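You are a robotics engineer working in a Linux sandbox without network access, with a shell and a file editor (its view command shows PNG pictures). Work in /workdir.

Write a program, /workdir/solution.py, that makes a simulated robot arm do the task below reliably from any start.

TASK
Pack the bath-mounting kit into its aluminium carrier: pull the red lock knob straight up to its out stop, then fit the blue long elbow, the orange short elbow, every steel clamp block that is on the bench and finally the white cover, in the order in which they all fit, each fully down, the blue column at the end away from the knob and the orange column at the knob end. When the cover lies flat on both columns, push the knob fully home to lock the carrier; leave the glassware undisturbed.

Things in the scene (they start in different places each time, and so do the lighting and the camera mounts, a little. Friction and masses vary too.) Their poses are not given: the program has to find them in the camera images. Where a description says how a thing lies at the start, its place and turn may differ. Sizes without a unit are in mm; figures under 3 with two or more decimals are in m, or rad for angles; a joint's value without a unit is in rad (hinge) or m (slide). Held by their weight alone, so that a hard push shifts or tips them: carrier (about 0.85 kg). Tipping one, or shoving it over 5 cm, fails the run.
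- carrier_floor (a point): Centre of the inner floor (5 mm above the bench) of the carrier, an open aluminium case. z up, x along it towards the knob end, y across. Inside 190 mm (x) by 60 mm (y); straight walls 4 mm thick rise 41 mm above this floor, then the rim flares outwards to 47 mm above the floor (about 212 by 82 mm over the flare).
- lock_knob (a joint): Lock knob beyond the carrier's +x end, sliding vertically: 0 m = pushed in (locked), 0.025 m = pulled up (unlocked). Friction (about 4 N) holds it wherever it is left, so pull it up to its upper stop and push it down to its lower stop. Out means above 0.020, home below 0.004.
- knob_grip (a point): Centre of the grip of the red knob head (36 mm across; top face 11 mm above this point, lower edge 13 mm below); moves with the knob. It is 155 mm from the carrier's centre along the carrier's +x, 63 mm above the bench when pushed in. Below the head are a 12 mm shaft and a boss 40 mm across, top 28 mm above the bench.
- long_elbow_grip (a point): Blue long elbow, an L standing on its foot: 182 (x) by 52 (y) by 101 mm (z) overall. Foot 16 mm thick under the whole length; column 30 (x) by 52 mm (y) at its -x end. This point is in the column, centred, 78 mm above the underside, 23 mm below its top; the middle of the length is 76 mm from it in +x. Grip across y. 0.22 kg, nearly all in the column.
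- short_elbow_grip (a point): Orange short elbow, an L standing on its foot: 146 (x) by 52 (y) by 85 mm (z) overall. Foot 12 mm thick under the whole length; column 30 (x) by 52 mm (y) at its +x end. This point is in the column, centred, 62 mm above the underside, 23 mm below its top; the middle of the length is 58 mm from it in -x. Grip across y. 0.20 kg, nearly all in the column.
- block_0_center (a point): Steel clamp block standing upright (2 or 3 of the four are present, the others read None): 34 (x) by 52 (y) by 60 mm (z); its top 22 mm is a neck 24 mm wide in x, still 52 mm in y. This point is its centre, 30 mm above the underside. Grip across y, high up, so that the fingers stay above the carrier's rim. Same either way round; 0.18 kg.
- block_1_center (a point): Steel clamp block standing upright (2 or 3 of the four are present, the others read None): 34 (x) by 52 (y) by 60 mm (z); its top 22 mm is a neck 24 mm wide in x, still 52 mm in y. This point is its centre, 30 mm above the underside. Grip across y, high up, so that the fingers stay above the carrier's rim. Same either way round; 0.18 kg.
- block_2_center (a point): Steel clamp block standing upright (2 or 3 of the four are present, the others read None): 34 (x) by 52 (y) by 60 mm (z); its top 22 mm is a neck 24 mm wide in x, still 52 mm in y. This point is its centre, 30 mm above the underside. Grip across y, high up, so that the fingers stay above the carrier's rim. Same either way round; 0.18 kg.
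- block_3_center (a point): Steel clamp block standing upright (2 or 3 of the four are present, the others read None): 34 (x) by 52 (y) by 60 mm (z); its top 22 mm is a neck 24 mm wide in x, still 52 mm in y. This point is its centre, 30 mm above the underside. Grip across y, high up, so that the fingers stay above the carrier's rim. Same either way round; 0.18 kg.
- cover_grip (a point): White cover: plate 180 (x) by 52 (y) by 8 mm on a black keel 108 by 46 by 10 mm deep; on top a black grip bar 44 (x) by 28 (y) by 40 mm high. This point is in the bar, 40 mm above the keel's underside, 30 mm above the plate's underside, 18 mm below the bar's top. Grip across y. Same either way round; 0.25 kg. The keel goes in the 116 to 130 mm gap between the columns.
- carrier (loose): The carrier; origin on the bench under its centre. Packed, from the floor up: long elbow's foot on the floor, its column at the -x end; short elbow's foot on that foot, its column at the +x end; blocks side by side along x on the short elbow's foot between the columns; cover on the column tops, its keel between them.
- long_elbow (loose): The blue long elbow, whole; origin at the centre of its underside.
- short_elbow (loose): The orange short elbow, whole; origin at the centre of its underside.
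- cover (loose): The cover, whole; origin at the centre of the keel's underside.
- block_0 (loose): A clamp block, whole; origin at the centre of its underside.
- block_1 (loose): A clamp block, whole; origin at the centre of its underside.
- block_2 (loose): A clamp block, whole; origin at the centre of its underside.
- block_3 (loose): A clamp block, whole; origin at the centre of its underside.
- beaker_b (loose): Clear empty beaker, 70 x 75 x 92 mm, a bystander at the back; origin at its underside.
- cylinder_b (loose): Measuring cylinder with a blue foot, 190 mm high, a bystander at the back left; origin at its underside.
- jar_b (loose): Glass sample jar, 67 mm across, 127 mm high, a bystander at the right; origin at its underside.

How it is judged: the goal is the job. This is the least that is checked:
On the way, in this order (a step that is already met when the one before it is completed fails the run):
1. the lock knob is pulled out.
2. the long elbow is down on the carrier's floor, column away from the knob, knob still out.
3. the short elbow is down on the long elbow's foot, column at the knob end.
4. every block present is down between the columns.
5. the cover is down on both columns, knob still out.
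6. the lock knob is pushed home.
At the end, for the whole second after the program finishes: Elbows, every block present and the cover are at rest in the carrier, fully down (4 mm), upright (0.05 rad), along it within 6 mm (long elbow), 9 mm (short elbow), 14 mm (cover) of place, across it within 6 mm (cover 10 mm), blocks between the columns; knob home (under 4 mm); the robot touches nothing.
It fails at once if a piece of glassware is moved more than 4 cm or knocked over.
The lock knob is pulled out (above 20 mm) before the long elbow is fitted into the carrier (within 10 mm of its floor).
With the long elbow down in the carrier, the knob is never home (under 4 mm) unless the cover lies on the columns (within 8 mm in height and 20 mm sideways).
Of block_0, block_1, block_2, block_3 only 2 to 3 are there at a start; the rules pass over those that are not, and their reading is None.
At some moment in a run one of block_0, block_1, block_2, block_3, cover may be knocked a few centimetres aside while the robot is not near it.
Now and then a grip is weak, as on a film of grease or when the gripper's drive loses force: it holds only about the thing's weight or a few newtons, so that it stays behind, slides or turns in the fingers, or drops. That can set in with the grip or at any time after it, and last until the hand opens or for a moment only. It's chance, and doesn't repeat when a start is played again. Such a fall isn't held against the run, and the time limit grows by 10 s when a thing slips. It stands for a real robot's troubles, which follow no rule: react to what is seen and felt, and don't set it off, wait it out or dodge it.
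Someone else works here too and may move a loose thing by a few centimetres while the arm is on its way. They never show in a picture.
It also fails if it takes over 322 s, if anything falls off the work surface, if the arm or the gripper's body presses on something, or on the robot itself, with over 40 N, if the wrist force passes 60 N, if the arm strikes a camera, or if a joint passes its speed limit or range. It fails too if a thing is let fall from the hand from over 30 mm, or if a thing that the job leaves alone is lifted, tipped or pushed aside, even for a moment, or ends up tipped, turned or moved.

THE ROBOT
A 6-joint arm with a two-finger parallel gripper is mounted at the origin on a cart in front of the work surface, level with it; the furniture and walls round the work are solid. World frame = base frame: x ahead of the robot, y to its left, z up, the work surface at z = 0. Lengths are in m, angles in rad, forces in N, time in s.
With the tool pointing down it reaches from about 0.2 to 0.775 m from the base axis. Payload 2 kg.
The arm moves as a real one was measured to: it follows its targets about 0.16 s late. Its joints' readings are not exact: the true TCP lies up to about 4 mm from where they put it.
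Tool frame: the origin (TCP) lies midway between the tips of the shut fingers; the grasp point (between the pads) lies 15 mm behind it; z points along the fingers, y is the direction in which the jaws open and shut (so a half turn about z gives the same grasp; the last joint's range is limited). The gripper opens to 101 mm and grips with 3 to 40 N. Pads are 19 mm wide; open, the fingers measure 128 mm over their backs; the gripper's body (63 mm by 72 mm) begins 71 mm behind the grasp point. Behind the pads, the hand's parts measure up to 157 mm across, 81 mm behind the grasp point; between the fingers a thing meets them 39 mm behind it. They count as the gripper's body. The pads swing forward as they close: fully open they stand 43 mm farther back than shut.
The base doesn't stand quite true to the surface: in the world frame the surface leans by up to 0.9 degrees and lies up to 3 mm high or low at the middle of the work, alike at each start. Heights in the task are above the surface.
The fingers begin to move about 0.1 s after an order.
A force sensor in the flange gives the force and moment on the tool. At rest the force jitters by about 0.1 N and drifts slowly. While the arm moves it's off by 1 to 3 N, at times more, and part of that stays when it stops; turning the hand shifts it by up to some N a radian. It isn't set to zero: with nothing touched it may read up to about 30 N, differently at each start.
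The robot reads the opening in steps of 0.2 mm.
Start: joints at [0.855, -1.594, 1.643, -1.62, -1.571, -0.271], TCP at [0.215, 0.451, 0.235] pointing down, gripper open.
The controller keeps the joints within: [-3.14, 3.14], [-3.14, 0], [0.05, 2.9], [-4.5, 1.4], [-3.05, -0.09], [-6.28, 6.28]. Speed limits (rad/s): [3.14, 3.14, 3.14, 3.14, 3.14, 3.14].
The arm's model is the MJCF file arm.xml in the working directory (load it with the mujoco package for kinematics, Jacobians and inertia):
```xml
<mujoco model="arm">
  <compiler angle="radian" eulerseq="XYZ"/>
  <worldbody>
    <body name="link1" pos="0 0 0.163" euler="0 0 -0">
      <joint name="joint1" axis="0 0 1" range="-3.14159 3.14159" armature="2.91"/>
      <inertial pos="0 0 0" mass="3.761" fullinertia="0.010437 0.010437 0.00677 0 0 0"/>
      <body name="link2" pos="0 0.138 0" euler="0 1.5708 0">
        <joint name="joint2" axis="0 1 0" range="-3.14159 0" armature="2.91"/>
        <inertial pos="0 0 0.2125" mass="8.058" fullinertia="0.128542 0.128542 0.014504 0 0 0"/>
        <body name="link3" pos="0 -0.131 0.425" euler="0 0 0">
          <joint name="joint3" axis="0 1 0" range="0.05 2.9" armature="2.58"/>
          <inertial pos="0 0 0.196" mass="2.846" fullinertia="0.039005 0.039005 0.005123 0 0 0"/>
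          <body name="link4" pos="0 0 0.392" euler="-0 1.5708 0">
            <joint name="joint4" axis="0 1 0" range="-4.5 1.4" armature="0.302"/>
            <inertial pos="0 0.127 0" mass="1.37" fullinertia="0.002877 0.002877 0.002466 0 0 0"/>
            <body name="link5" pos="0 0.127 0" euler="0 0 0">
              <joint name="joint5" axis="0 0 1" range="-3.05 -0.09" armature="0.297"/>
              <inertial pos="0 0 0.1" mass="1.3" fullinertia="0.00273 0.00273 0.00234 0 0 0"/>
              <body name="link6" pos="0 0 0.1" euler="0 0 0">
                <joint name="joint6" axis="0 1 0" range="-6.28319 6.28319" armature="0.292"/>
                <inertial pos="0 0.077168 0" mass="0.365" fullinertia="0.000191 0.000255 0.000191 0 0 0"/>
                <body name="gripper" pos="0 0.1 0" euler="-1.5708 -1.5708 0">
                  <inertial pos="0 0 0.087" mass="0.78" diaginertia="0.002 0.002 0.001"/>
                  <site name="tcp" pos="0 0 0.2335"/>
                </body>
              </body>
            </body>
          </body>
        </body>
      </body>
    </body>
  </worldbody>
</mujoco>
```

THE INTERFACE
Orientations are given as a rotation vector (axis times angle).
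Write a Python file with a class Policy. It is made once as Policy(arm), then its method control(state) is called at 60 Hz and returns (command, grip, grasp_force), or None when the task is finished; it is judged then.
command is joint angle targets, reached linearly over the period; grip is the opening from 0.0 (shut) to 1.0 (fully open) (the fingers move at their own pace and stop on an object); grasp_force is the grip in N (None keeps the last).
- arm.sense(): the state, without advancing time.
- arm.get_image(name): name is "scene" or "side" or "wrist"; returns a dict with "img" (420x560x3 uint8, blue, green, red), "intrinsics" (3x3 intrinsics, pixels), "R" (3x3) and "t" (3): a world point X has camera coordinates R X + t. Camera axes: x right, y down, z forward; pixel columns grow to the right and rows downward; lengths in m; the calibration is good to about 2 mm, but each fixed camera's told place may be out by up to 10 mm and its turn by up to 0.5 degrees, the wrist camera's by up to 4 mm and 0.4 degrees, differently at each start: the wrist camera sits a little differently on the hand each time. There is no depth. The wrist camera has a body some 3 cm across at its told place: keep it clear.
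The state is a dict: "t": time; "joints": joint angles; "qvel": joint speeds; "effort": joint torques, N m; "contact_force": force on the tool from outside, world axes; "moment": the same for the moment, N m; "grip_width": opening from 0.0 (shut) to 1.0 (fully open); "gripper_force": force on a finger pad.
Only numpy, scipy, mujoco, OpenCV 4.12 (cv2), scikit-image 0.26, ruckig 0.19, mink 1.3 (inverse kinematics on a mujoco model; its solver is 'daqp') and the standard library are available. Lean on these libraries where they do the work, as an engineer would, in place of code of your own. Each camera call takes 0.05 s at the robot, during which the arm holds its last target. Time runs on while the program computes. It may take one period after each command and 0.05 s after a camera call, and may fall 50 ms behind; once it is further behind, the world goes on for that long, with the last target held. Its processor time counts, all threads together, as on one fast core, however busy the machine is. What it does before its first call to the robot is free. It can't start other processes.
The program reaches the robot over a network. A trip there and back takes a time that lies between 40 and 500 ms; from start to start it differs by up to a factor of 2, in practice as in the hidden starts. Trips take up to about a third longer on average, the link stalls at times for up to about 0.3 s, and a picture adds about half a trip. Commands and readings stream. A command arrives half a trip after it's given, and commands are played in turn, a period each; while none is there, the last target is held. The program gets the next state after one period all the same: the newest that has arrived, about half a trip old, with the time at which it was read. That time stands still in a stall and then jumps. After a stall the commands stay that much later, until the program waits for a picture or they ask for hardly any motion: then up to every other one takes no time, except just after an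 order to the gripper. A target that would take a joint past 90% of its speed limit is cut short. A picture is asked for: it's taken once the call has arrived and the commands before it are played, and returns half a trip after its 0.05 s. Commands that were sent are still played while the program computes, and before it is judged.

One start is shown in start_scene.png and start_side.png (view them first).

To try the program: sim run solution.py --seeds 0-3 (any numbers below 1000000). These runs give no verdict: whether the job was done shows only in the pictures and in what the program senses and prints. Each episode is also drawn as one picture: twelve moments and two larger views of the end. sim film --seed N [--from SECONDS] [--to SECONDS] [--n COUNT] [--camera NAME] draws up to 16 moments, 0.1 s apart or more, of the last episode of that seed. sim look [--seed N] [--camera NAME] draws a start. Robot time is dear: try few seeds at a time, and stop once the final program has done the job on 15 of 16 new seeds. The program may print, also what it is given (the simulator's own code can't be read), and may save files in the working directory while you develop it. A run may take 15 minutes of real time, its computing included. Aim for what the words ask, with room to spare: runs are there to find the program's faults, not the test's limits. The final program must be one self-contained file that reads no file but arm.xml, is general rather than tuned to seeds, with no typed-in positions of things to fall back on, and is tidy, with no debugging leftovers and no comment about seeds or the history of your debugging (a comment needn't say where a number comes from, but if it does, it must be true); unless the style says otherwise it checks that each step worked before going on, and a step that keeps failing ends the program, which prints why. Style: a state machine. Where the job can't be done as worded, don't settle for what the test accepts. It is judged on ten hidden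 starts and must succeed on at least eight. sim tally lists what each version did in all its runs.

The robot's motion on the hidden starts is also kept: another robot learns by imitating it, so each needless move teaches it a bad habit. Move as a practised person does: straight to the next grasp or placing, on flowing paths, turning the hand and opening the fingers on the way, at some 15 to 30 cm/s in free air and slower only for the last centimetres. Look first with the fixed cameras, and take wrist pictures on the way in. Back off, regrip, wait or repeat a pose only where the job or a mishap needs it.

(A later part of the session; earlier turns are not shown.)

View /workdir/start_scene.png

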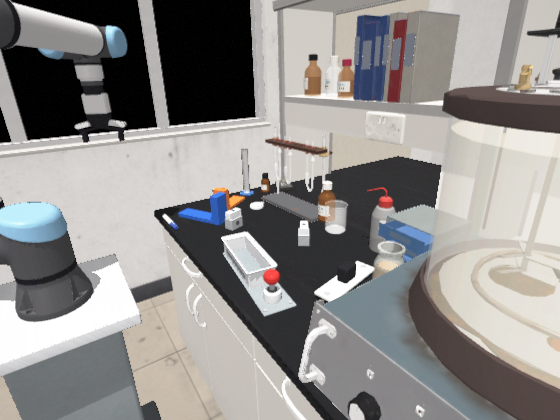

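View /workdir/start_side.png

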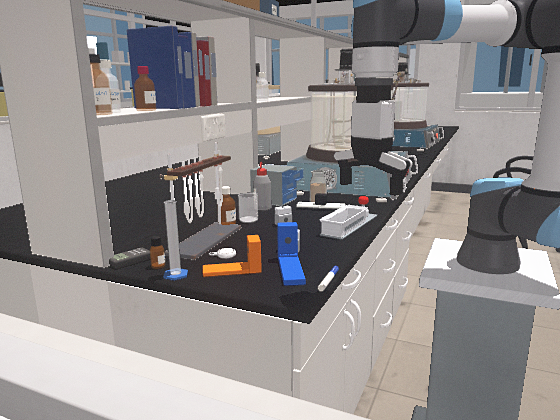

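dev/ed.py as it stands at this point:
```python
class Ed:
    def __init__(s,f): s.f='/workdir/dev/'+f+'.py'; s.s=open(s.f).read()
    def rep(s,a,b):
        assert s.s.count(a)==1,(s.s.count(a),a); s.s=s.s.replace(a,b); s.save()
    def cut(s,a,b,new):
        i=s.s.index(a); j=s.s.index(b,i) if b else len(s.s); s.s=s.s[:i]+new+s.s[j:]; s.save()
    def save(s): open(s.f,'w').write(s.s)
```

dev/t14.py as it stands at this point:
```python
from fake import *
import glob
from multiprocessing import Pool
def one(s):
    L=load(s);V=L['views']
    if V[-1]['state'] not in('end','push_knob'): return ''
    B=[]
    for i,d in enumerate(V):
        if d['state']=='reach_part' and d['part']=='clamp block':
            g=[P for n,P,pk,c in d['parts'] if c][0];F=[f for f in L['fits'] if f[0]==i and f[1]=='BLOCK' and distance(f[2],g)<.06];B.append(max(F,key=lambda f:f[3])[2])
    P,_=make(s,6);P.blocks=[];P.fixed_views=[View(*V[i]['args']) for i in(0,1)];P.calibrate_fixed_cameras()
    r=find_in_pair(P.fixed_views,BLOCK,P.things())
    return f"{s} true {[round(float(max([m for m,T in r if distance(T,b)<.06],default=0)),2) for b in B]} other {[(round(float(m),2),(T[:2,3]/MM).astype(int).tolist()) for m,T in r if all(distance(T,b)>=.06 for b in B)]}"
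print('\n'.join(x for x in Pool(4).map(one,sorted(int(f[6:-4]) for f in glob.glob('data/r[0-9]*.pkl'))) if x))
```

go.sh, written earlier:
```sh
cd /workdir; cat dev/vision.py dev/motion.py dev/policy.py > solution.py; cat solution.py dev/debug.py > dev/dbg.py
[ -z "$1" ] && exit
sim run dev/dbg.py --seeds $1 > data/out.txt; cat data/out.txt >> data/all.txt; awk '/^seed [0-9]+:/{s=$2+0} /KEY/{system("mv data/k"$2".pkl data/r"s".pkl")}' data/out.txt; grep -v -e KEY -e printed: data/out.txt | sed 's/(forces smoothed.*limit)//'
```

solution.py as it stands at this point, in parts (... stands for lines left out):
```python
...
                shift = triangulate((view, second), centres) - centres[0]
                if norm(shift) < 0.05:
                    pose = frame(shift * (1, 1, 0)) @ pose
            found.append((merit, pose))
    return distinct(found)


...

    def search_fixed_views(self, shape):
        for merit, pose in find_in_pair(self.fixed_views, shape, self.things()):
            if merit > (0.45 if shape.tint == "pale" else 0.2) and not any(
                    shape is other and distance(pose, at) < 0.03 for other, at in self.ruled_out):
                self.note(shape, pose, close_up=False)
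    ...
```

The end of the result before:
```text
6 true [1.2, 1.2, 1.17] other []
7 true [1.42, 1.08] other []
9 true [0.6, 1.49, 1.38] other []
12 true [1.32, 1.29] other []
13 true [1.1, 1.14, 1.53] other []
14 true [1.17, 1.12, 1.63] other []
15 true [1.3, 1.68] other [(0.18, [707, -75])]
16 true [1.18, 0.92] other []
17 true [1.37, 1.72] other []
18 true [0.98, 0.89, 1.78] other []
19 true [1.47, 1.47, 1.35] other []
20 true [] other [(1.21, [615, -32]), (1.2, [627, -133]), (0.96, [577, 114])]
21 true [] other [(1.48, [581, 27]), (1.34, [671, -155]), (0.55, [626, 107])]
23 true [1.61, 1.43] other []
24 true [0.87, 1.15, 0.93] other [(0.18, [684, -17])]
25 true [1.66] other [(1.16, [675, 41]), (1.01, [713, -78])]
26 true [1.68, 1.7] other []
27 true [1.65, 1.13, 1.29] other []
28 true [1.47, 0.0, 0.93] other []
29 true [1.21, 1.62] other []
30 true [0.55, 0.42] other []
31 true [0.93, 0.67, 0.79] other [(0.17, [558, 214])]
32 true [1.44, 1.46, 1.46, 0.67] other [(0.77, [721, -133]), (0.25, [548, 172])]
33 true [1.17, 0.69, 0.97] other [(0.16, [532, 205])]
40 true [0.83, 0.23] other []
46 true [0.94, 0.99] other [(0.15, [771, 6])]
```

```bash
cd /workdir/dev; python - <<'E'
from ed import Ed
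v=Ed('vision')
v.rep('''            found.append((merit, pose))
    return distinct(found)''','''            found.append((merit, pose, view))

    def apart(view, *poses):
        a, b = (view.project(apply(pose, shape.centre)) for pose in poses)
        return norm(a - b) > 5

    return distinct([(merit, pose) for merit, pose, view in found
                     if all(apart(view, pose, rival) for m, rival, _ in found if m > merit)])''')
p=Ed('policy')
p.rep('''            if merit > (0.45 if shape.tint == "pale" else 0.2) and not any(''','''            if merit > {BLOCK: 0.33, COVER: 0.45}.get(shape, 0.2) and not any(''')
E
bash go.sh; cd ..; OMP_NUM_THREADS=1 python dev/t14.py | grep -E '^(32|30|40|24) '; sed -n '/^# -* task/,$p' solution.py | head -420; awk 'length>100{print FILENAME": "FNR}' solution.py
```

```bash
cd /workdir; sed -n '/^# -* task/,$p' solution.py | tail -n +421
```

```text
24 true [0.87, 1.15, 0.93] other [(0.18, [684, -17])]
30 true [0.55, 0.42] other []
32 true [1.44, 1.46, 1.46, 0.67] other [(0.25, [548, 172])]
40 true [0.83, 0.23] other []
# -------------------------------------------------------------------- task

PAD_CENTRE = 15 * MM        # behind the fingertips
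FIRM, GENTLE = 20.0, 10.0   # grip, N; a gentle grip slides before anything is pressed hard
TOUCH = 5.0                 # rise in upward force that counts as contact, N
FINGER_ROOM = 16 * MM       # opening beyond a thing's width when reaching round it
FINGER_SPEED = 0.13
ARRIVAL_TIME = 0.2          # by which the arm comes to rest later than the fingers start
CRUISE = 0.148              # height of the lowest point in transit, clear of the 127 mm jar
OVER_CYLINDER = 0.215       # the same near the 190 mm measuring cylinder
CYLINDER_RADIUS, CYLINDER_ROOM = 0.017, 0.035
OVER_CARRIER = 0.122        # height of a held part before it goes in, clear of the columns
SNUG_SPEED = 0.05           # slow enough to stop before a caught part is pushed into the palm
BLIND_REACH = 0.40          # the hand goes farther sideways only to what the wrist camera saw
MAX_LEAN = 1.08             # of the hand, from the vertical
BLOCK_LENGTH = 34 * MM
MAX_BLOCKS, MIN_BLOCKS = 3, 2
MAX_TRIES = 5


def pads(width):
    """The frame between the pads, in the tool frame."""
    return frame((0, 0, -PAD_CENTRE - pad_retreat(width)))


def lean_of(tool):
    return np.pi - tilt_of(tool)


def arm_can_take(tool):
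    """Whether a leaning hand keeps the arm's wrist above the things and off the furniture."""
    if lean_of(tool) < 0.2:
        return in_reach(tool[:3, 3])
    wrist = apply(tool, (0, 0, -0.333))
    forearm = wrist + 0.1 * unit(np.cross(np.cross(UP, wrist), tool[:3, 2]))
    return (lean_of(tool) < MAX_LEAN and abs(tool[2, 1]) < 0.6 and 0.3 < norm(wrist[:2]) < 0.74
            and wrist[0] < 0.65 and wrist[1] > -0.45 and min(wrist[2], forearm[2]) > 0.19)


@dataclass(eq=False)
class Part:
    name: str
    shape: Shape
    grip: np.ndarray            # where the pads hold it, in its own frame
    widths: np.ndarray          # along x and y there
    seat: np.ndarray            # its origin in the carrier's frame when it is packed
    flips: tuple                # turns of the hand on it; the camera goes over an elbow's foot
    pose: np.ndarray = None
    home: np.ndarray = None     # where the wrist camera saw it stand on the bench
    packed: bool = False

    @classmethod
    def in_mm(cls, name, shape, grip, widths, seat, flips):
        return cls(name, shape, *(np.array(v) * MM for v in (grip, widths, seat)), flips)

    def grasps(self):
        """The tool poses that hold the part across y."""
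        return [self.pose @ frame(self.grip, flip) @ POINTING_DOWN @ inv(pads(self.widths[1]))
                for flip in self.flips]

    def cross_grasps(self):
        """The tool poses that hold it across x; a block is then held below its neck."""
        point = self.shape.centre if self.shape is BLOCK else self.grip
        return [self.pose @ frame(point, turn) @ POINTING_DOWN @ inv(pads(self.widths[0]))
                for turn in (-np.pi / 2, np.pi / 2)]

    def slanted_grasps(self):
        """(cost, tool pose, width) of other ways to hold it, from which it has to be put down."""
        ways = [(frame(yaw=n * np.pi / 2), self.widths[1 - n % 2]) for n in range(4)]
        point, shies = self.grip, (0, 0.008, 0.016)
        if self.shape is BLOCK:
            point, shies = BLOCK.centre, (*shies, 0.022)
            ways += [(frame(roll=a), 2 * BLOCK.centre[2]) for a in (-np.pi / 2, np.pi / 2)]
        options = []
        for (way, width), pitch, shy in itertools.product(ways, np.radians(range(0, 360, 15)), shies):
            tool = (frame(point) @ way @ frame(pitch=pitch) @ frame(UP * shy)
                    @ POINTING_DOWN @ inv(pads(width)))
            if not self.shape.contains(apply(tool, np.vstack(hand_hulls(width)[4:])), -4 * MM):
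                cost = 2 + lean_of(tool) ** 2 + 3 * (lean_of(tool) > MAX_LEAN) + 60 * shy
                options.append((cost, self.pose @ tool, width))
        return options


class GiveUp(Exception):
    """A step keeps failing."""


class Robot:
    """Sensing and motion. The motion methods are generators that yield once per period."""

    def __init__(self, arm):
        self.arm = arm
        self.sensed = arm.sense()
        self.motion = Motion(self.sensed["joints"])
        self.opening, self.squeeze = STROKE, FIRM
        self.told_mount = self.mount = None     # wrist camera in the tool frame
        self.camera_fix = {"scene": np.eye(4), "side": np.eye(4)}

    @property
    def tool(self):
        """The commanded tool pose."""
        return self.motion.tool

    def actual_tool(self):
        return self.motion.forward(self.sensed["joints"])

    def gap(self):
        return self.sensed["grip_width"] * STROKE

    def turn_to(self, tool):
        return abs(self.motion.turn_to(tool))

    def look(self, name="wrist"):
        picture = self.arm.get_image(name)
        self.sensed = self.arm.sense()
        camera = camera_pose(picture)
        if name == "wrist":
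            if self.mount is None:
                self.told_mount = self.mount = inv(self.actual_tool()) @ camera
            tool = camera @ inv(self.told_mount)
            camera = tool @ self.mount
        else:
            tool, camera = self.actual_tool(), self.camera_fix[name] @ camera
        return View(picture["img"], picture["intrinsics"], camera, tool, self.gap())

    def calibrate_wrist_camera(self):
        """Correct the camera's mount from where it shows the fingertips."""
        view = self.look()
        view.free[:] = 1
        fit = fit_outline([view], fingertips(view.opening), view.tool, view.camera,
                          [0.003] * 6, reaches=(14, 8, 4, 2, 2))
        if fit.support > 0.4:
            self.mount = inv(fit.pose) @ view.camera

    def move(self, legs, pivot=(0, 0, 0), abort=lambda: False, touch=None):
        """Follow a path. Returns "aborted" after braking for `abort`, "touched" once the
        upward force has risen by `touch`, else None."""
        pose_at, duration = self.motion.path(legs, pivot)
        braking_time = max(leg.speed for leg in legs) / (1.5 * ACCELERATION)
        free_force = self.sensed["contact_force"][2]
        time, rate, outcome = 0.0, 1.0, None
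        while time < duration and rate > 0:
            if touch and self.sensed["contact_force"][2] - free_force > touch:
                self.motion.command(at_height(self.tool, self.actual_tool()[2, 3]))
                yield
                return "touched"
            if outcome or abort():
                rate, outcome = max(rate - DT / braking_time, 0.0), "aborted"
            time += DT * rate
            self.motion.command(pose_at(time))
            yield
        return outcome

    def wait(self, seconds, until=lambda: False):
        """Hold still for at most `seconds` of the robot's time."""
        end = self.sensed["t"] + seconds
        while self.sensed["t"] < end and not until():
            yield

    def hand_points(self, opening):
        """Points on the hand, the camera and the wrist, in the tool frame."""
        cube = np.array(list(itertools.product((-1, 1), repeat=3)))
        hulls = [*hand_hulls(opening), self.mount[:3, 3] + 0.02 * cube,
                 (0, 0, -0.25) + cube * (0.04, 0.04, 0.1)]
        return np.vstack([((h[:, None] + h) / 2)[np.triu_indices(len(h))] for h in hulls])

    def close_on(self, width, squeeze=FIRM, meanwhile=lambda: None):
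        """Shut the fingers, timed to touch as the lagging arm arrives. Returns whether they
        then hold something of this width."""
        for _ in range(round((ARRIVAL_TIME - (self.opening - width) / FINGER_SPEED) / DT)):
            yield
        self.opening, self.squeeze = 0.0, squeeze
        yield
        meanwhile()
        yield
        yield from self.wait(1.5, lambda: self.gap() < width + 2 * MM)
        yield from self.wait(0.25, lambda: self.sensed["gripper_force"] > 0.8 * squeeze)
        return abs(self.gap() - width) < 3 * MM

    def let_go(self, width, meanwhile=lambda: None):
        self.opening = width + FINGER_ROOM
        yield
        meanwhile()
        yield
        yield from self.wait(1.5, lambda: self.gap() > width + 3 * MM)


class Policy(Robot):
    """The state machine. A state is a generator method that returns the next state."""

    def __init__(self, arm):
        super().__init__(arm)
        self.long = Part.in_mm("long elbow", LONG, (-76, 0, 80), (30, 52), (-0.5, 0, 5), (0,))
        self.short = Part.in_mm("short elbow", SHORT, (58, 0, 64), (30, 52), (18.5, 0, 21),
                                (np.pi,))
        self.cover = Part.in_mm("cover", COVER, (0, 0, 40), (44, 28), (0, 0, 96), (0, np.pi))
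        self.blocks, self.blocks_due = [], MIN_BLOCKS
        self.carrier, self.knob_lift = None, 0.0
        self.cylinder = None                # where the tallest piece of glassware stands
        self.part = None                    # the part in work
        self.hold, self.width = None, 0.0   # its pose in the tool frame, its width in the fingers
        self.view, self.fixed_views = None, []
        self.ruled_out = []                 # (shape, pose) that a closer look found to be wrong
        self.failures = {}
        self.machine = self.run()

    def control(self, state):
        self.sensed = state
        try:
            next(self.machine)
        except StopIteration:
            return None
        return self.motion.target.q, self.opening / STROKE, self.squeeze

    def run(self):
        state = self.survey
        try:
            while state:
                state = yield from state()
        except GiveUp as reason:
            print(f"Stopped: {reason}")

    def failed(self, reason):
        """Report a setback; the same one too often ends the program."""
        print(f"{self.sensed['t']:.1f} s: {reason}")
        self.failures[reason] = self.failures.get(reason, 0) + 1
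        if self.failures[reason] >= MAX_TRIES:
            raise GiveUp(f"{reason}, {MAX_TRIES} times")

    # ---- what is known of the bench

    def parts(self):
        return [self.long, self.short, *self.blocks, self.cover]

    def things(self, but=None, carrier=True):
        """(shape, pose) of the things whose place is known."""
        known = [(p.shape, p.pose) for p in self.parts() if p.pose is not None and p is not but]
        return known + ([(CARRIER, self.carrier), (KNOB, self.carrier)] if carrier else [])

    def on_carrier(self, pose):
        x, y, _ = apply(inv(self.carrier), pose[:3, 3])
        return -0.12 < x < 0.21 and abs(y) < 0.05

    def look_around(self):
        self.fixed_views = [self.look(name) for name in self.camera_fix]

    def calibrate_fixed_cameras(self):
        """Bring the fixed cameras into line with the carrier as the wrist camera measured it."""
        for name, view in zip(self.camera_fix, self.fixed_views):
            fit = fit_outline([view], CARRIER, self.carrier, view.camera,
                              [0.006] * 3 + [0.005] * 3, [(KNOB, self.carrier)], (10, 6, 4, 3, 2))
            if fit.support > 0.7:
                fix = self.carrier @ inv(fit.pose)
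                self.camera_fix[name] = fix @ self.camera_fix[name]
                view.place(fix @ view.camera)

    def locate_cylinder(self, view):
        place = find_cylinder(view, self.things())
        if place is not None:
            self.cylinder = place

    def note(self, shape, pose, close_up):
        """Remember a sighting of a part on the bench."""
        if self.on_carrier(pose):
            return
        if shape is BLOCK and len(self.blocks) < MAX_BLOCKS and all(
                block.packed or distance(block.pose, pose) > 0.045 for block in self.blocks):
            self.blocks.append(Part.in_mm("clamp block", BLOCK, (0, 0, 45), (34, 52), (0, 0, 33),
                                          (0, np.pi)))
        for part in self.parts():
            if part.shape is shape and part.pose is None:
                part.pose, part.home = pose, pose if close_up else None

    def search_fixed_views(self, shape):
        for merit, pose in find_in_pair(self.fixed_views, shape, self.things()):
            if merit > {BLOCK: 0.33, COVER: 0.45}.get(shape, 0.2) and not any(
                    shape is other and distance(pose, at) < 0.03 for other, at in self.ruled_out):
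                self.note(shape, pose, close_up=False)

    def search_wrist_view(self):
        """Take note of the loose parts that the latest wrist picture shows in passing."""
        for block in [b for b in self.blocks if not b.packed and b is not self.part]:
            others = self.things(but=block)
            fit = fit_resting(self.view, BLOCK, block.pose, others)
            taken = any(shape is BLOCK and distance(p, block.pose) < 0.03 for shape, p in others)
            in_view = fit.seen > 0.8
            if in_view and fit.quality < 0.76:
                fit = find_near(self.view, BLOCK, block.pose, others)
            if fit.seen > 0.6 and fit.quality > 0.76 and not self.on_carrier(fit.pose):
                block.pose = block.home = fit.pose
            elif taken or (in_view and fit.quality < 0.55):
                self.blocks.remove(block)
        wanted = [p.shape for p in self.parts() if p.pose is None]
        for shape in wanted + [BLOCK] * (len(self.blocks) < MAX_BLOCKS):
            for score, fit in sightings(self.view, shape, self.things()):
                if score > 0.45 and fit.quality > 0.76 and fit.seen > 0.6:
                    self.note(shape, fit.pose, close_up=True)

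    def measure_knob(self, view):
        """How far the knob is out, from where its line of sight passes its shaft."""
        shaft = apply(self.carrier, (KNOB_X, 0, KNOB_Z))
        for spot in knob_spots(view, shaft[2]):
            if norm(spot - shaft) < 0.05:
                ray = spot - view.eye
                return ray[2] * ((shaft - spot)[:2] @ ray[:2]) / (ray[:2] @ ray[:2])
        return np.nan

    def track_carrier(self):
        """Follow a small shift of the carrier; returns False if it has moved farther."""
        fit = fit_outline([self.view], CARRIER, self.carrier, self.carrier,
                          [0.002, 0.003, 0.0005, 0.002, 0.002, 0.02],
                          [(KNOB, self.carrier), *self.things(carrier=False)], (4, 3, 2))
        if fit.support > 0.7:
            self.carrier = fit.pose
        return fit.support > 0.7

    def refind_carrier(self):
        """Find the carrier afresh in a picture of all of it; returns whether that worked."""
        fit = find_carrier(self.view, KNOB_Z + self.knob_lift,
                           yaw_of(self.carrier) + np.linspace(-0.3, 0.3, 13),
                           self.things(carrier=False), self.carrier)
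        if fit.quality < 0.65:
            return False
        for part in self.parts():
            if part.packed:
                part.pose = fit.pose @ inv(self.carrier) @ part.pose
        self.carrier = fit.pose
        return True

    def track_contents(self):
        """Measure the packed parts that are in sight: they may have been knocked along."""
        for elbow in [e for e in (self.long, self.short) if e.packed]:
            fit = fit_outline([self.view], elbow.shape, elbow.pose, elbow.pose @ frame(elbow.grip),
                              [0.003, 0.003, 0.0005, 0.002, 0.002, 0.02], self.things(but=elbow))
            if fit.quality > 0.8 and fit.votes > 15:
                elbow.pose = fit.pose
        for block in [b for b in self.blocks if b.packed]:
            others = self.things(but=block)

            def settle(shift):
                pose = frame(self.carrier[:3, 0] * shift) @ block.pose
                return fit_outline([self.view], BLOCK, pose, pose,
                                   [0.004, 0.002, 0.001, 0.005, 0.005, 0.05], others, (5, 3, 2))

            fit = settle(0)
            if fit.quality < 0.8:
                fit = best_of(f for f in map(settle, np.arange(-12, 49, 6) * MM) if f.seen > 0.2
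                              and all(distance(f.pose, pose) > 0.025
                                      for shape, pose in others if shape is BLOCK))
            if fit.quality > 0.7 and fit.seen > 0.2:
                block.pose = fit.pose

    # ---- what is known of the part in the hand

    def measure_hold(self):
        """Fit the held part, which can slide on the pads and turn about their normal.
        Returns whether it was found."""
        part, view = self.part, self.view
        pivot = view.tool @ pads(self.width)

        def settle(slide, turn):
            pose = pivot @ frame(pitch=turn) @ frame(UP * slide) @ inv(pads(self.width)) @ self.hold
            return fit_outline([view], part.shape, pose, pivot,
                               [0.002, 0.0005, 0.003, 0.005, 0.05, 0.008], self.things(but=part))

        fit = settle(0, 0)
        if fit.quality < (0.7 if distance(fit.pose, view.tool @ self.hold) < 2 * MM else 0.9):
            slipped = best_of(settle(slide, turn) for slide in np.arange(-8, 33, 8) * MM
                              for turn in np.linspace(-0.6, 0.6, 9))
            if slipped.quality > fit.quality + 0.1:
                fit = slipped
        if fit.quality > 0.6:
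            self.hold = inv(view.tool) @ fit.pose
        part.pose = view.tool @ self.hold
        return fit.quality > 0.6

    def held_for_packing(self):
        """Whether the part sits in the fingers about as a regular grasp has it."""
        x, _, z = apply(inv(pads(self.width)) @ self.hold, self.part.grip)
        fingers_fit = self.part.shape is not BLOCK or abs(self.hold[1, 1]) > 0.9
        return (fingers_fit and lean_of(self.hold) < 0.06
                and abs(x) < 8 * MM and -5 * MM < z < 18 * MM)

    def dropped(self):
        return self.gap() < self.width - 4 * MM

    def grip_weak(self):
        return self.sensed["gripper_force"] < 0.6 * self.squeeze

    def grip_watch(self):
        """A test that fires when the grip gets worse than it is now."""
        return self.dropped if self.grip_weak() else lambda: self.dropped() or self.grip_weak()

    # ---- places in the carrier

    def free_stretches(self, blocks):
        """The stretches (x0, x1) between the columns that `blocks` leave free."""
        back = inv(self.carrier)
        middles = sorted((back @ block.pose)[0, 3] for block in blocks)
        ends = [apply(back @ self.long.pose, (LONG.hi[1, 0], 0, 0.06))[0],
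                *(x + side * BLOCK_LENGTH / 2 for x in middles for side in (-1, 1)),
                apply(back @ self.short.pose, (SHORT.lo[1, 0], 0, 0.06))[0]]
        return np.reshape(ends, (-1, 2))

    def block_places(self):
        """Where along the carrier the next block goes in and where it ends up, or None if
        there is no room. They differ if it has to nudge a displaced block back."""
        packed = [block for block in self.blocks if block.packed]
        stretches = self.free_stretches(packed)
        spacing = (np.ptp(stretches) - MAX_BLOCKS * BLOCK_LENGTH) / (MAX_BLOCKS + 1)
        widest = np.diff(stretches).argmax()
        start, end = stretches[widest]
        if end - start < BLOCK_LENGTH + 3 * MM:
            return None
        entry = min(start + spacing + BLOCK_LENGTH / 2, (start + end) / 2)
        to_come = min(len(self.blocks), MAX_BLOCKS) - len(packed) - 1
        shortfall = entry + BLOCK_LENGTH / 2 + to_come * (BLOCK_LENGTH + spacing) + spacing - end
        if not to_come or shortfall < 4 * MM:
            return entry, entry
        return (entry, entry - shortfall) if widest else None
solution.py: 773
solution.py: 1478
```

```text

    def seats(self):
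        """The part's packed poses: two if it is the same either way round."""
        part = self.part
        return [self.carrier @ frame(part.seat, turn) for turn in (0, np.pi)[:len(part.flips)]]

    def seated_tools(self, hold):
        """The tool poses that seat the part. The camera has to look over blocks already in."""
        tools = [seat @ inv(hold) for seat in self.seats()]
        if self.part.shape is BLOCK and any(block.packed for block in self.blocks):
            return [min(tools, key=lambda tool: tool[:3, 0] @ self.carrier[:3, 0])]
        return tools

    def seated_tool(self):
        return min(self.seated_tools(self.hold), key=self.turn_to)

    def landings(self, upright):
        """The ways in which the part may have come to rest in the carrier."""
        part = self.part
        if part.shape is not BLOCK:
            return [self.carrier @ frame(part.seat)]
        quarter = np.pi / 2
        rests = [frame()] if upright else [
            frame(yaw=n * quarter) @ rest for n in range(4)
            for rest in (frame(pitch=quarter), frame(roll=quarter), frame(pitch=np.pi * (n > 1)))]
        rests = [rest @ frame(-BLOCK.centre) for rest in rests]
        return [self.carrier @ frame((x, 0, part.seat[2] - BLOCK.heights(rest).min())) @ rest
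                for rest in rests for x in np.arange(-44, 45, 8) * MM]

    def is_seated(self, part):
        pose = inv(self.carrier) @ part.pose
        x, y, z = abs(apply(pose, part.grip) - part.grip - part.seat)
        along = abs(pose[0, 0]) if len(part.flips) > 1 else pose[0, 0]
        if y > 6 * MM or z > 4.5 * MM or tilt_of(pose) > 0.05 or along < 0.97:
            return False
        return part.shape is BLOCK or x < (8 if part is self.cover else 6) * MM

    def over_knob(self, tip_height):
        """The tool on the knob's axis, with the camera over the carrier."""
        return self.carrier @ frame((KNOB_X, 0, tip_height), np.pi) @ POINTING_DOWN

    def collides(self, points):
        """Whether points of the hand are in the bench or in a known thing other than the part.
        Blocks count only once the wrist camera has confirmed them."""
        doubtful = [block.pose for block in self.blocks if block.home is None]
        return (points[:, 2].min() < self.carrier[2, 3] + 6 * MM
                or (self.cylinder is not None and self.cylinder_gap(points) < 0)
                or any(shape.contains(apply(inv(pose), points), 1.5 * MM)
                       for shape, pose in self.things(but=self.part)
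                       if not any(pose is other for other in doubtful)))

    def crowding(self, grasp, width):
        """How little room the fingers have at a grasp: 0 if it is free, 1 if it is blocked."""
        if self.collides(apply(grasp, self.hand_points(width + FINGER_ROOM))):
            return 1.0
        span = width / 2 + 0.032
        under = apply(grasp, np.mgrid[-0.015:0.016:0.002, -span:span:0.002, 0:1].reshape(3, -1).T)
        under[:, 2] = self.part.pose[2, 3]
        return clutter(self.view, under, self.things())

    def awkwardness(self, tool, width):
        """A cost for having the hand at `tool`; infinite if it can't be there."""
        if not arm_can_take(tool):
            return np.inf
        points = apply(tool, np.vstack([self.hand_points(width + w) for w in (0, FINGER_ROOM)]))
        if self.collides(points):
            return np.inf
        clear = np.array([self.carrier, *(p.home for p in self.parts() if p.home is not None)])
        stray = norm(points[:, None, :2] - clear[:, :2, 3], axis=2).min(1) - 0.08
        among_bystanders = np.max(stray.clip(0) * (0.2 - points[:, 2]).clip(0))
        return lean_of(tool) ** 2 + 0.1 * self.turn_to(tool) + 200 * among_bystanders

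    # ---- ways across the bench

    def cylinder_gap(self, points):
        """The room between points and the measuring cylinder. Until that has been seen, it
        may stand anywhere on the left."""
        low = points[points[:, 2] < OVER_CYLINDER - 0.012]
        if self.cylinder is None:
            return np.min(0.15 - low[:, 1], initial=np.inf)
        return np.min(norm((low - self.cylinder)[:, :2], axis=1), initial=np.inf) - CYLINDER_RADIUS

    def sweep(self, goal, body, pivot=(0, 0, 0), abort=lambda: False):
        """Go up, across and down to `goal` in one sweep, no higher than it takes for `body`
        (points in the tool frame) to clear what stands on the bench."""
        def lifted(tool, height):
            return raised(tool, max(0.0, height - apply(tool, body)[:, 2].min()))

        def gap(tool):
            return self.cylinder_gap(apply(tool, body))

        tops = [shape.heights(pose).max() + 0.015
                for shape, pose in self.things(but=None if self.hold is None else self.part)]
        cruise = max(CRUISE, *tops)
        ends = [gap(raised(tool, h)) for tool in (self.tool, goal) for h in (0, 0.03)]
        wanted = min(CYLINDER_ROOM, min(ends) - 4 * MM)
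        for height, lead in ((cruise, 0.43), (OVER_CYLINDER, 0.43), (OVER_CYLINDER, 0.2)):
            height = max(height, cruise)
            legs = [Leg(lifted(self.tool, height)), Leg(lifted(goal, height), lead=lead),
                    Leg(goal, lead=lead)]
            pose_at, duration = self.motion.path(legs, pivot)
            if all(gap(pose_at(t)) >= wanted for t in np.arange(0, duration, 0.08)):
                break
        return (yield from self.move(legs, pivot, abort))

    def travel(self, goal, exactly=False):
        """Take the empty hand to `goal`; a mere viewpoint is raised if the cylinder is near."""
        if lean_of(self.tool) > 0.2:
            yield from self.move([Leg(self.tool @ frame((0, 0, -0.05)))])
        hand = self.hand_points(self.opening)
        if not exactly and self.cylinder_gap(apply(goal, hand)) < CYLINDER_ROOM:
            goal = at_height(goal, OVER_CYLINDER - pad_retreat(self.opening))
        yield from self.sweep(goal, hand)

    def convey(self, goal, abort):
        """Take the held part to the tool pose `goal`, turning it about its middle."""
        shape = self.part.shape
        body = np.vstack([self.hand_points(self.width), apply(self.hold, shape.points[::2])])
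        outcome = yield from self.sweep(goal, body, apply(self.hold, shape.centre), abort)
        self.part.pose = self.actual_tool() @ self.hold
        return outcome

    # ---- states: the knob

    def survey(self):
        """Find the carrier with the fixed cameras."""
        self.look_around()
        if self.mount is None:
            self.calibrate_wrist_camera()
        fits = []
        for view in self.fixed_views:
            if best_of(fits).quality < 0.8:
                fits.append(find_carrier(view, KNOB_Z + self.knob_lift,
                                         np.arange(0, 2 * np.pi, 0.12)))
        yield
        if best_of(fits).support < 0.45:
            self.failed("the carrier is not to be seen")
            return self.survey
        self.carrier = best_of(fits).pose
        return self.reach_knob

    def view_carrier(self):
        """Take a wrist picture of the whole carrier, with the knob between the open fingers."""
        self.opening = STROKE
        yield from self.travel(self.over_knob(0.19) @ frame((0.13, 0, 0)))
        self.view = self.look()

    def reach_knob(self):
        yield from self.view_carrier()
        if not self.refind_carrier():
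            self.failed("the carrier is not where it was seen")
            return self.survey
        self.calibrate_fixed_cameras()
        return self.pull_knob

    def slide_knob(self, goal, beyond, squeeze, touch=None, meanwhile=lambda: None):
        """Grip the knob, slide it to `goal` and on by `beyond`, let go and measure how far it
        came. Returns whether the fingers found it."""
        def grasp(lift):
            return self.over_knob(KNOB_GRIP + lift) @ inv(pads(KNOB_WIDTH))

        self.opening = KNOB_WIDTH + FINGER_ROOM
        start = grasp(self.knob_lift)
        yield from self.move([Leg(at_height(start, self.tool[2, 3])), Leg(start, 0.2, lead=0.65)])
        if not (yield from self.close_on(KNOB_WIDTH, squeeze, meanwhile)):
            yield from self.let_go(KNOB_WIDTH)
            return False
        before = self.measure_knob(self.look())
        yield from self.move([Leg(grasp(goal - beyond / 2), 0.06),
                              Leg(grasp(goal + beyond), 0.012, lead=0.2)], touch=touch)
        yield from self.wait(0.1)
        yield from self.let_go(KNOB_WIDTH)
        travel = np.nan_to_num(self.measure_knob(self.look()) - before)
        self.knob_lift = np.clip(self.knob_lift + travel, 0, KNOB_TRAVEL)
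        return True

    def pull_knob(self):
        def study_pictures():
            self.search_wrist_view()
            for elbow in (self.long, self.short):
                if elbow.pose is None:
                    self.search_fixed_views(elbow.shape)
            for view in self.fixed_views:
                self.locate_cylinder(view)

        gripped = yield from self.slide_knob(KNOB_TRAVEL, 2 * MM, FIRM, meanwhile=study_pictures)
        if self.knob_lift < KNOB_TRAVEL - 2 * MM:
            self.failed("the knob did not come out")
            return self.pull_knob if gripped else self.reach_knob
        self.knob_lift = KNOB_TRAVEL
        return self.choose

    def return_to_knob(self):
        self.opening = KNOB_WIDTH + FINGER_ROOM
        yield from self.travel(self.over_knob(0.16) @ frame((0.02, 0, 0)))
        self.view = self.look()
        if not self.track_carrier():
            self.failed("the carrier has moved")
            yield from self.view_carrier()
            if not self.refind_carrier():
                return self.return_to_knob
        return self.push_knob

    def push_knob(self):
        gripped = yield from self.slide_knob(0.0, -4 * MM, GENTLE, touch=12.0)
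        if self.knob_lift > 3 * MM:
            self.failed("the knob did not go home")
            return self.push_knob if gripped else self.return_to_knob
        yield from self.move([Leg(raised(self.tool, 0.06))])
        print("The kit is packed and locked.")
        return None

    # ---- states: one part

    def next_part(self):
        """The part to pack next, or None if it hasn't been found."""
        packed = sum(block.packed for block in self.blocks)
        loose = [block for block in self.blocks if not block.packed]
        if not self.short.packed or not self.long.packed:
            part = self.short if self.long.packed else self.long
        elif loose and packed < MAX_BLOCKS:
            part = min(loose, key=lambda block: distance(block.pose, self.carrier))
        elif packed < self.blocks_due:
            return None
        else:
            part = self.cover
        return None if part.pose is None else part

    def choose(self):
        """Decide which part is next, asking the fixed cameras for what isn't known yet."""
        if self.cover.packed:
            return self.return_to_knob
        if self.short.packed and all(block.packed for block in self.blocks):
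            more_blocks = len(self.blocks) < MAX_BLOCKS
            if more_blocks or self.cover.pose is None:
                self.look_around()
            if more_blocks:
                self.search_fixed_views(BLOCK)
            if self.next_part() is None:
                self.search_fixed_views(COVER)
        elif self.next_part() is None:
            self.look_around()
            self.search_fixed_views(SHORT if self.long.packed else LONG)
        yield
        self.part = self.next_part()
        return self.reach_part if self.part else self.look_out

    def reach_part(self):
        """Bring the hand over the part and measure its pose with the wrist camera."""
        def cost(tool):
            outward = distance(tool @ self.mount, self.carrier) - distance(tool, self.carrier)
            onward = min(abs(wrap(yaw_of(seated) - yaw_of(tool)))
                         for seated in self.seated_tools(inv(tool) @ part.pose))
            cramped = max(0.0, outward - 0.04) + max(
                0.0, CYLINDER_ROOM - self.cylinder_gap(apply(tool, self.hand_points(self.opening))))
            return self.turn_to(tool) + 1.2 * onward + 200 * cramped

        part = self.part
        self.opening = max(self.opening, part.widths[1] + FINGER_ROOM)
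        grasp = min(part.grasps(), key=cost)
        over = at_height(grasp, max(0.135, grasp[2, 3] + 0.09))
        if part.home is None:
            over[1, 3] = np.clip(over[1, 3], -BLIND_REACH, BLIND_REACH)
        yield from self.travel(over)
        self.view = self.look()
        self.locate_cylinder(self.view)
        others = [(shape, pose) for shape, pose in self.things(but=part)
                  if shape.tint != "pale" or self.on_carrier(pose)]
        fit = find_near(self.view, part.shape, part.pose, others)
        if fit.quality < 0.7 or fit.seen < 0.3:
            self.failed(f"the {part.name} is not where it was seen")
            return self.recover
        part.pose = fit.pose
        if not self.on_carrier(fit.pose):
            part.home = fit.pose
        if fit.seen < 0.6 and distance(part.grasps()[0], self.tool) > 0.02:
            self.failed(f"the {part.name} is partly out of sight")
            return self.reach_part
        return self.pick

    def grip(self, grasp, width):
        """Close the fingers on the part at `grasp`; returns whether they have it."""
        def study_pictures():
            if self.part is self.long and self.cover.pose is None:
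                self.search_fixed_views(COVER)
            else:
                self.search_wrist_view()

        if not (yield from self.close_on(width, meanwhile=study_pictures)):
            self.failed(f"the fingers missed the {self.part.name}")
            yield from self.let_go(min(max(width, self.gap()), STROKE - FINGER_ROOM))
            return False
        self.hold, self.width = inv(grasp) @ self.part.pose, width
        self.blocks_due = max(self.blocks_due, sum(b.packed or b is self.part for b in self.blocks))
        return True

    def pick(self):
        part = self.part
        grasp, width = min(part.grasps(), key=self.turn_to), part.widths[1]
        crowding = self.crowding(grasp, width)
        if crowding > 0.06:
            across = min(part.cross_grasps(), key=lambda g: self.awkwardness(g, part.widths[0]))
            if self.crowding(across, part.widths[0]) < crowding / 2:
                grasp, width = across, part.widths[0]
        near_cylinder = self.cylinder_gap(apply(grasp, self.hand_points(width))) < CYLINDER_ROOM
        tight = crowding > 0.02 or near_cylinder
        self.opening = width + (FINGER_ROOM / 2 if tight else FINGER_ROOM)
        descent = Leg(grasp, 0.1, lead=0.2) if tight else Leg(grasp, 0.2, lead=0.35)
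        if (yield from self.move([Leg(at_height(grasp, self.tool[2, 3])), descent], touch=8.0)):
            self.failed(f"the fingers struck something at the {part.name}")
            return self.recover
        return self.carry if (yield from self.grip(grasp, width)) else self.recover

    def over_seat(self):
        return raised(self.seated_tool(), OVER_CARRIER - self.part.seat[2])

    def carry(self):
        if not self.held_for_packing():
            return self.set_down
        if self.part.shape is BLOCK and (places := self.block_places()):
            self.part.seat[0] = places[0]
        aborted = yield from self.convey(self.over_seat(), self.grip_watch())
        return self.check_hold if aborted else self.align

    def align(self):
        """Over the carrier: see how the part sits in the hand and where the carrier is."""
        self.view = self.look()
        yield
        if self.dropped():
            return self.check_hold
        if not self.measure_hold() or not self.held_for_packing():
            self.failed(f"the {self.part.name} has shifted in the fingers")
            return self.set_down
        if not self.track_carrier():
            self.failed("the carrier has moved")
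            return self.inspect
        if self.part.shape is BLOCK:
            self.track_contents()
            if not (places := self.block_places()):
                self.failed("a packed block is in the way")
                max((block for block in self.blocks if block.packed),
                    key=lambda block: block.pose[:3, 3] @ self.carrier[:3, 0]).packed = False
                return self.set_down
            self.part.seat[0] = places[0]
            if places[1] != places[0]:
                return self.nudge
        return self.insert

    def lower(self, goal, snug=0.02):
        """Lower the held part with a gentle grip until it touches, near the tool pose `goal`,
        slowly over the last `snug` metres, where it could catch on something.
        Returns whether it touched with the grip sound all the way."""
        def above(height):
            return at_height(goal, min(self.tool[2, 3], goal[2, 3] + height))

        sound = not self.grip_weak()
        while not self.dropped():
            self.squeeze = GENTLE if sound else FIRM
            legs = [Leg(above(np.inf)), Leg(above(snug), 0.15 if sound else SNUG_SPEED, lead=0.25),
                    Leg(above(4 * MM), SNUG_SPEED, lead=0.22), Leg(above(-8 * MM), 0.012, lead=0.14)]
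            outcome = yield from self.move(legs, abort=self.grip_watch() if sound else self.dropped,
                                           touch=TOUCH)
            self.part.pose = self.tool @ self.hold
            if outcome != "aborted":
                return sound and outcome == "touched"
            sound = False
            self.failed(f"the grip on the {self.part.name} gave way")
            yield from self.wait(0.3, self.dropped)
        return False

    def insert(self):
        part = self.part
        snug = {BLOCK: 0.075, COVER: 0.02}.get(part.shape, 0.06 - part.seat[2])
        if not (yield from self.lower(self.seated_tool(), snug)) or not self.is_seated(part):
            if not self.dropped():
                self.view = self.look()
            if self.dropped():
                return self.recover
            self.measure_hold()
        if self.is_seated(part):
            return self.release
        self.failed(f"the {part.name} did not go fully down")
        return self.inspect

    def release(self):
        self.part.packed, self.hold = True, None
        self.failures.clear()
        yield from self.let_go(self.width, meanwhile=self.search_wrist_view)
        return self.choose

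    # ---- states: mishaps

    def look_out(self):
        """Search both halves of the bench with the wrist camera, the right one first."""
        self.failed("the next part is hidden from the fixed cameras")
        for side in (-1, 1):
            self.opening = STROKE
            yield from self.travel(min((frame((0.5, side * 0.3, 0.24), yaw) @ POINTING_DOWN
                                        for yaw in (0, np.pi)), key=self.turn_to))
            self.view = self.look()
            self.search_wrist_view()
            self.part = self.next_part()
            if self.part:
                return self.reach_part
        return self.choose

    def nudge(self):
        """Lower the block beside one that was knocked along, and slide that back with it."""
        entry = raised(self.seated_tool(), 7 * MM)
        self.squeeze = GENTLE
        outcome = yield from self.move([Leg(at_height(entry, self.tool[2, 3])),
                                        Leg(entry, SNUG_SPEED, lead=0.25)],
                                       abort=self.grip_watch(), touch=TOUCH)
        if outcome:
            self.failed("the clamp block did not go in")
            return self.inspect
        self.part.seat[0] = self.block_places()[1]
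        self.squeeze = FIRM
        yield from self.move([Leg(raised(self.seated_tool(), 7 * MM), 0.04)])
        return self.insert

    def check_hold(self):
        """The grip has given way: see what is left of it."""
        part = self.part
        self.failed(f"the grip on the {part.name} gave way")
        yield from self.wait(0.2, self.dropped)
        if not self.dropped():
            self.view = self.look()
        if self.dropped():
            return self.recover
        found = self.measure_hold()
        if distance(part.pose, part.home) < 0.02 and tilt_of(part.pose) < 0.3:
            gap = part.shape.heights(part.pose).min() - part.home[2, 3]
            if self.grip_weak() or not self.held_for_packing():
                if gap > 5 * MM:
                    yield from self.lower(raised(self.tool, -gap))
                return self.recover
        return self.carry if found and self.held_for_packing() else self.set_down

    def inspect(self):
        """Hold the part aside and measure the carrier and its contents afresh."""
        self.squeeze = FIRM
        beside = self.carrier @ frame((0.03, 0.11, 0.23), np.pi) @ POINTING_DOWN
        opposite = self.carrier @ frame((0.07, 0.11, 0.23)) @ POINTING_DOWN
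        if (yield from self.convey(min(beside, opposite, key=self.turn_to), self.dropped)):
            return self.recover
        self.view = self.look()
        if not self.refind_carrier():
            self.failed("the carrier is not to be seen")
        self.track_contents()
        in_order = True
        for block in [b for b in self.blocks if b.packed]:
            fit = fit_resting(self.view, BLOCK, block.pose, self.things(but=block))
            if fit.seen > 0.2 and fit.quality < 0.4:
                block.packed = in_order = False
        if self.measure_hold() and self.held_for_packing() and in_order:
            return self.carry
        return self.set_down

    def set_down(self):
        """Put the held part on a clear spot, upright if the hand can, to grasp it anew."""
        part, shape = self.part, self.part.shape
        self.failed(f"the {part.name} has to be grasped anew")
        spots = [p.home for p in self.parts() if p.home is not None
                 and (p is part or (p.packed and p.shape.size >= shape.size))]
        sides = [frame(roll=a) for a in (-np.pi / 2, np.pi / 2)]
        ends = [frame(pitch=a) for a in (-np.pi / 2, np.pi / 2) if shape is BLOCK]
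        options = []
        for spot, turn, rest in itertools.product(spots, all_turns(2 * np.pi),
                                                  [frame(), *sides, *ends]):
            pose = spot @ frame(yaw=turn) @ rest @ frame(-shape.centre)
            pose = raised(pose, spot[2, 3] - shape.heights(pose).min())
            tool = pose @ inv(self.hold)
            cost = self.awkwardness(tool, self.width) + 20 * shape.size * abs(np.sin(turn))
            if tilt_of(rest):
                next_wrist = apply(pose, part.grip + 0.25 * UP)
                cost += 15 + 10 * norm(next_wrist[:2] - self.carrier[:2, 3])
            if cost < np.inf and not any(other.contains(apply(inv(at) @ pose, shape.points), 0.005)
                                         for other, at in self.things(but=part)):
                options.append((cost, tool))
        if not options:
            raise GiveUp(f"there is no room to put the {part.name} down")
        tool = min(options, key=lambda option: option[0])[1]
        self.squeeze = FIRM
        yield from self.convey(raised(tool, 0.06), self.dropped)
        yield from self.lower(tool, 0.05)
        return self.recover

    def recover(self):
        """The part is not in the hand, or about to be let go: find out where and how it lies."""
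        part, self.hold = self.part, None
        yield from self.let_go(max(*part.widths, self.width))
        others = self.things(but=part)
        standing = frame((*part.pose[:2, 3], self.carrier[2, 3]), yaw_of(part.pose))
        over = frame((*apply(part.pose, part.grip)[:2], 0.17), yaw_of(self.tool)) @ POINTING_DOWN
        over[1, 3] = np.clip(over[1, 3], -BLIND_REACH, BLIND_REACH)
        for tool in (self.tool, over):
            if tool is over:
                yield from self.travel(over)
            self.view = self.look()
            fit = find_near(self.view, part.shape, standing, others)
            plausible = abs(fit.pose - standing)[2, 3] < 0.009 and not self.on_carrier(fit.pose)
            if plausible and fit.quality > 0.88 and fit.seen > 0.5:
                break
            fit = fit_among([self.view], part.shape, self.landings(upright=True), others)
            if fit.quality > 0.8 and fit.votes > 50:
                break
        else:
            first = self.view
            aside = min((raised(over, 0.06) @ frame((0, y, 0)) for y in (-0.09, 0.09)),
                        key=lambda tool: distance(tool, self.carrier))
            yield from self.travel(aside)
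            self.view = self.look()
            near_carrier = distance(part.pose, self.carrier) < 0.2
            fit = find_fallen((self.view, first), part.shape, apply(part.pose, part.shape.centre),
                              others, self.landings(upright=False) if near_carrier else [])
        if fit.quality < 0.68:
            self.failed(f"the {part.name} is lost")
            self.ruled_out.append((part.shape, part.pose))
            part.pose = None
            if part.shape is BLOCK:
                self.blocks.remove(part)
            return self.choose
        part.pose = fit.pose
        if self.is_seated(part):
            part.packed = True
            return self.choose
        if part.home is None:
            part.home = frame((*fit.pose[:2, 3], 0), yaw_of(fit.pose))
        if tilt_of(fit.pose) > 0.08 or self.on_carrier(fit.pose):
            return self.salvage
        grasp = min(part.grasps(), key=self.turn_to)
        above = self.tool[2, 3] > grasp[2, 3] + 0.07
        within_grasp = (distance(grasp, self.tool) < (0.06 if above else 0.008)
                        and self.turn_to(grasp) < 0.2 and lean_of(self.tool) < 0.2)
        return self.pick if within_grasp else self.reach_part

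    def salvage(self):
        """Grasp a part that leans or lies, in whatever way the hand can get at it."""
        part = self.part
        options = [(0.0, tool, part.widths[1]) for tool in part.grasps()] + part.slanted_grasps()
        cost, grasp, width = np.inf, None, None
        for price, tool, span in sorted(options, key=lambda option: option[0]):
            if price < cost and (total := price + self.awkwardness(tool, span)) < cost:
                cost, grasp, width = total, tool, span
        if cost == np.inf:
            self.failed(f"the hand cannot get at the {part.name}")
            return self.recover
        self.opening = width + FINGER_ROOM
        yield from self.travel(grasp @ frame((0, 0, -0.06)), exactly=True)
        yield from self.wait(0.3)
        if (yield from self.move([Leg(grasp, 0.04)], touch=TOUCH)):
            self.failed(f"the fingers struck something at the {part.name}")
            return self.recover
        return self.carry if (yield from self.grip(grasp, width)) else self.recover
```

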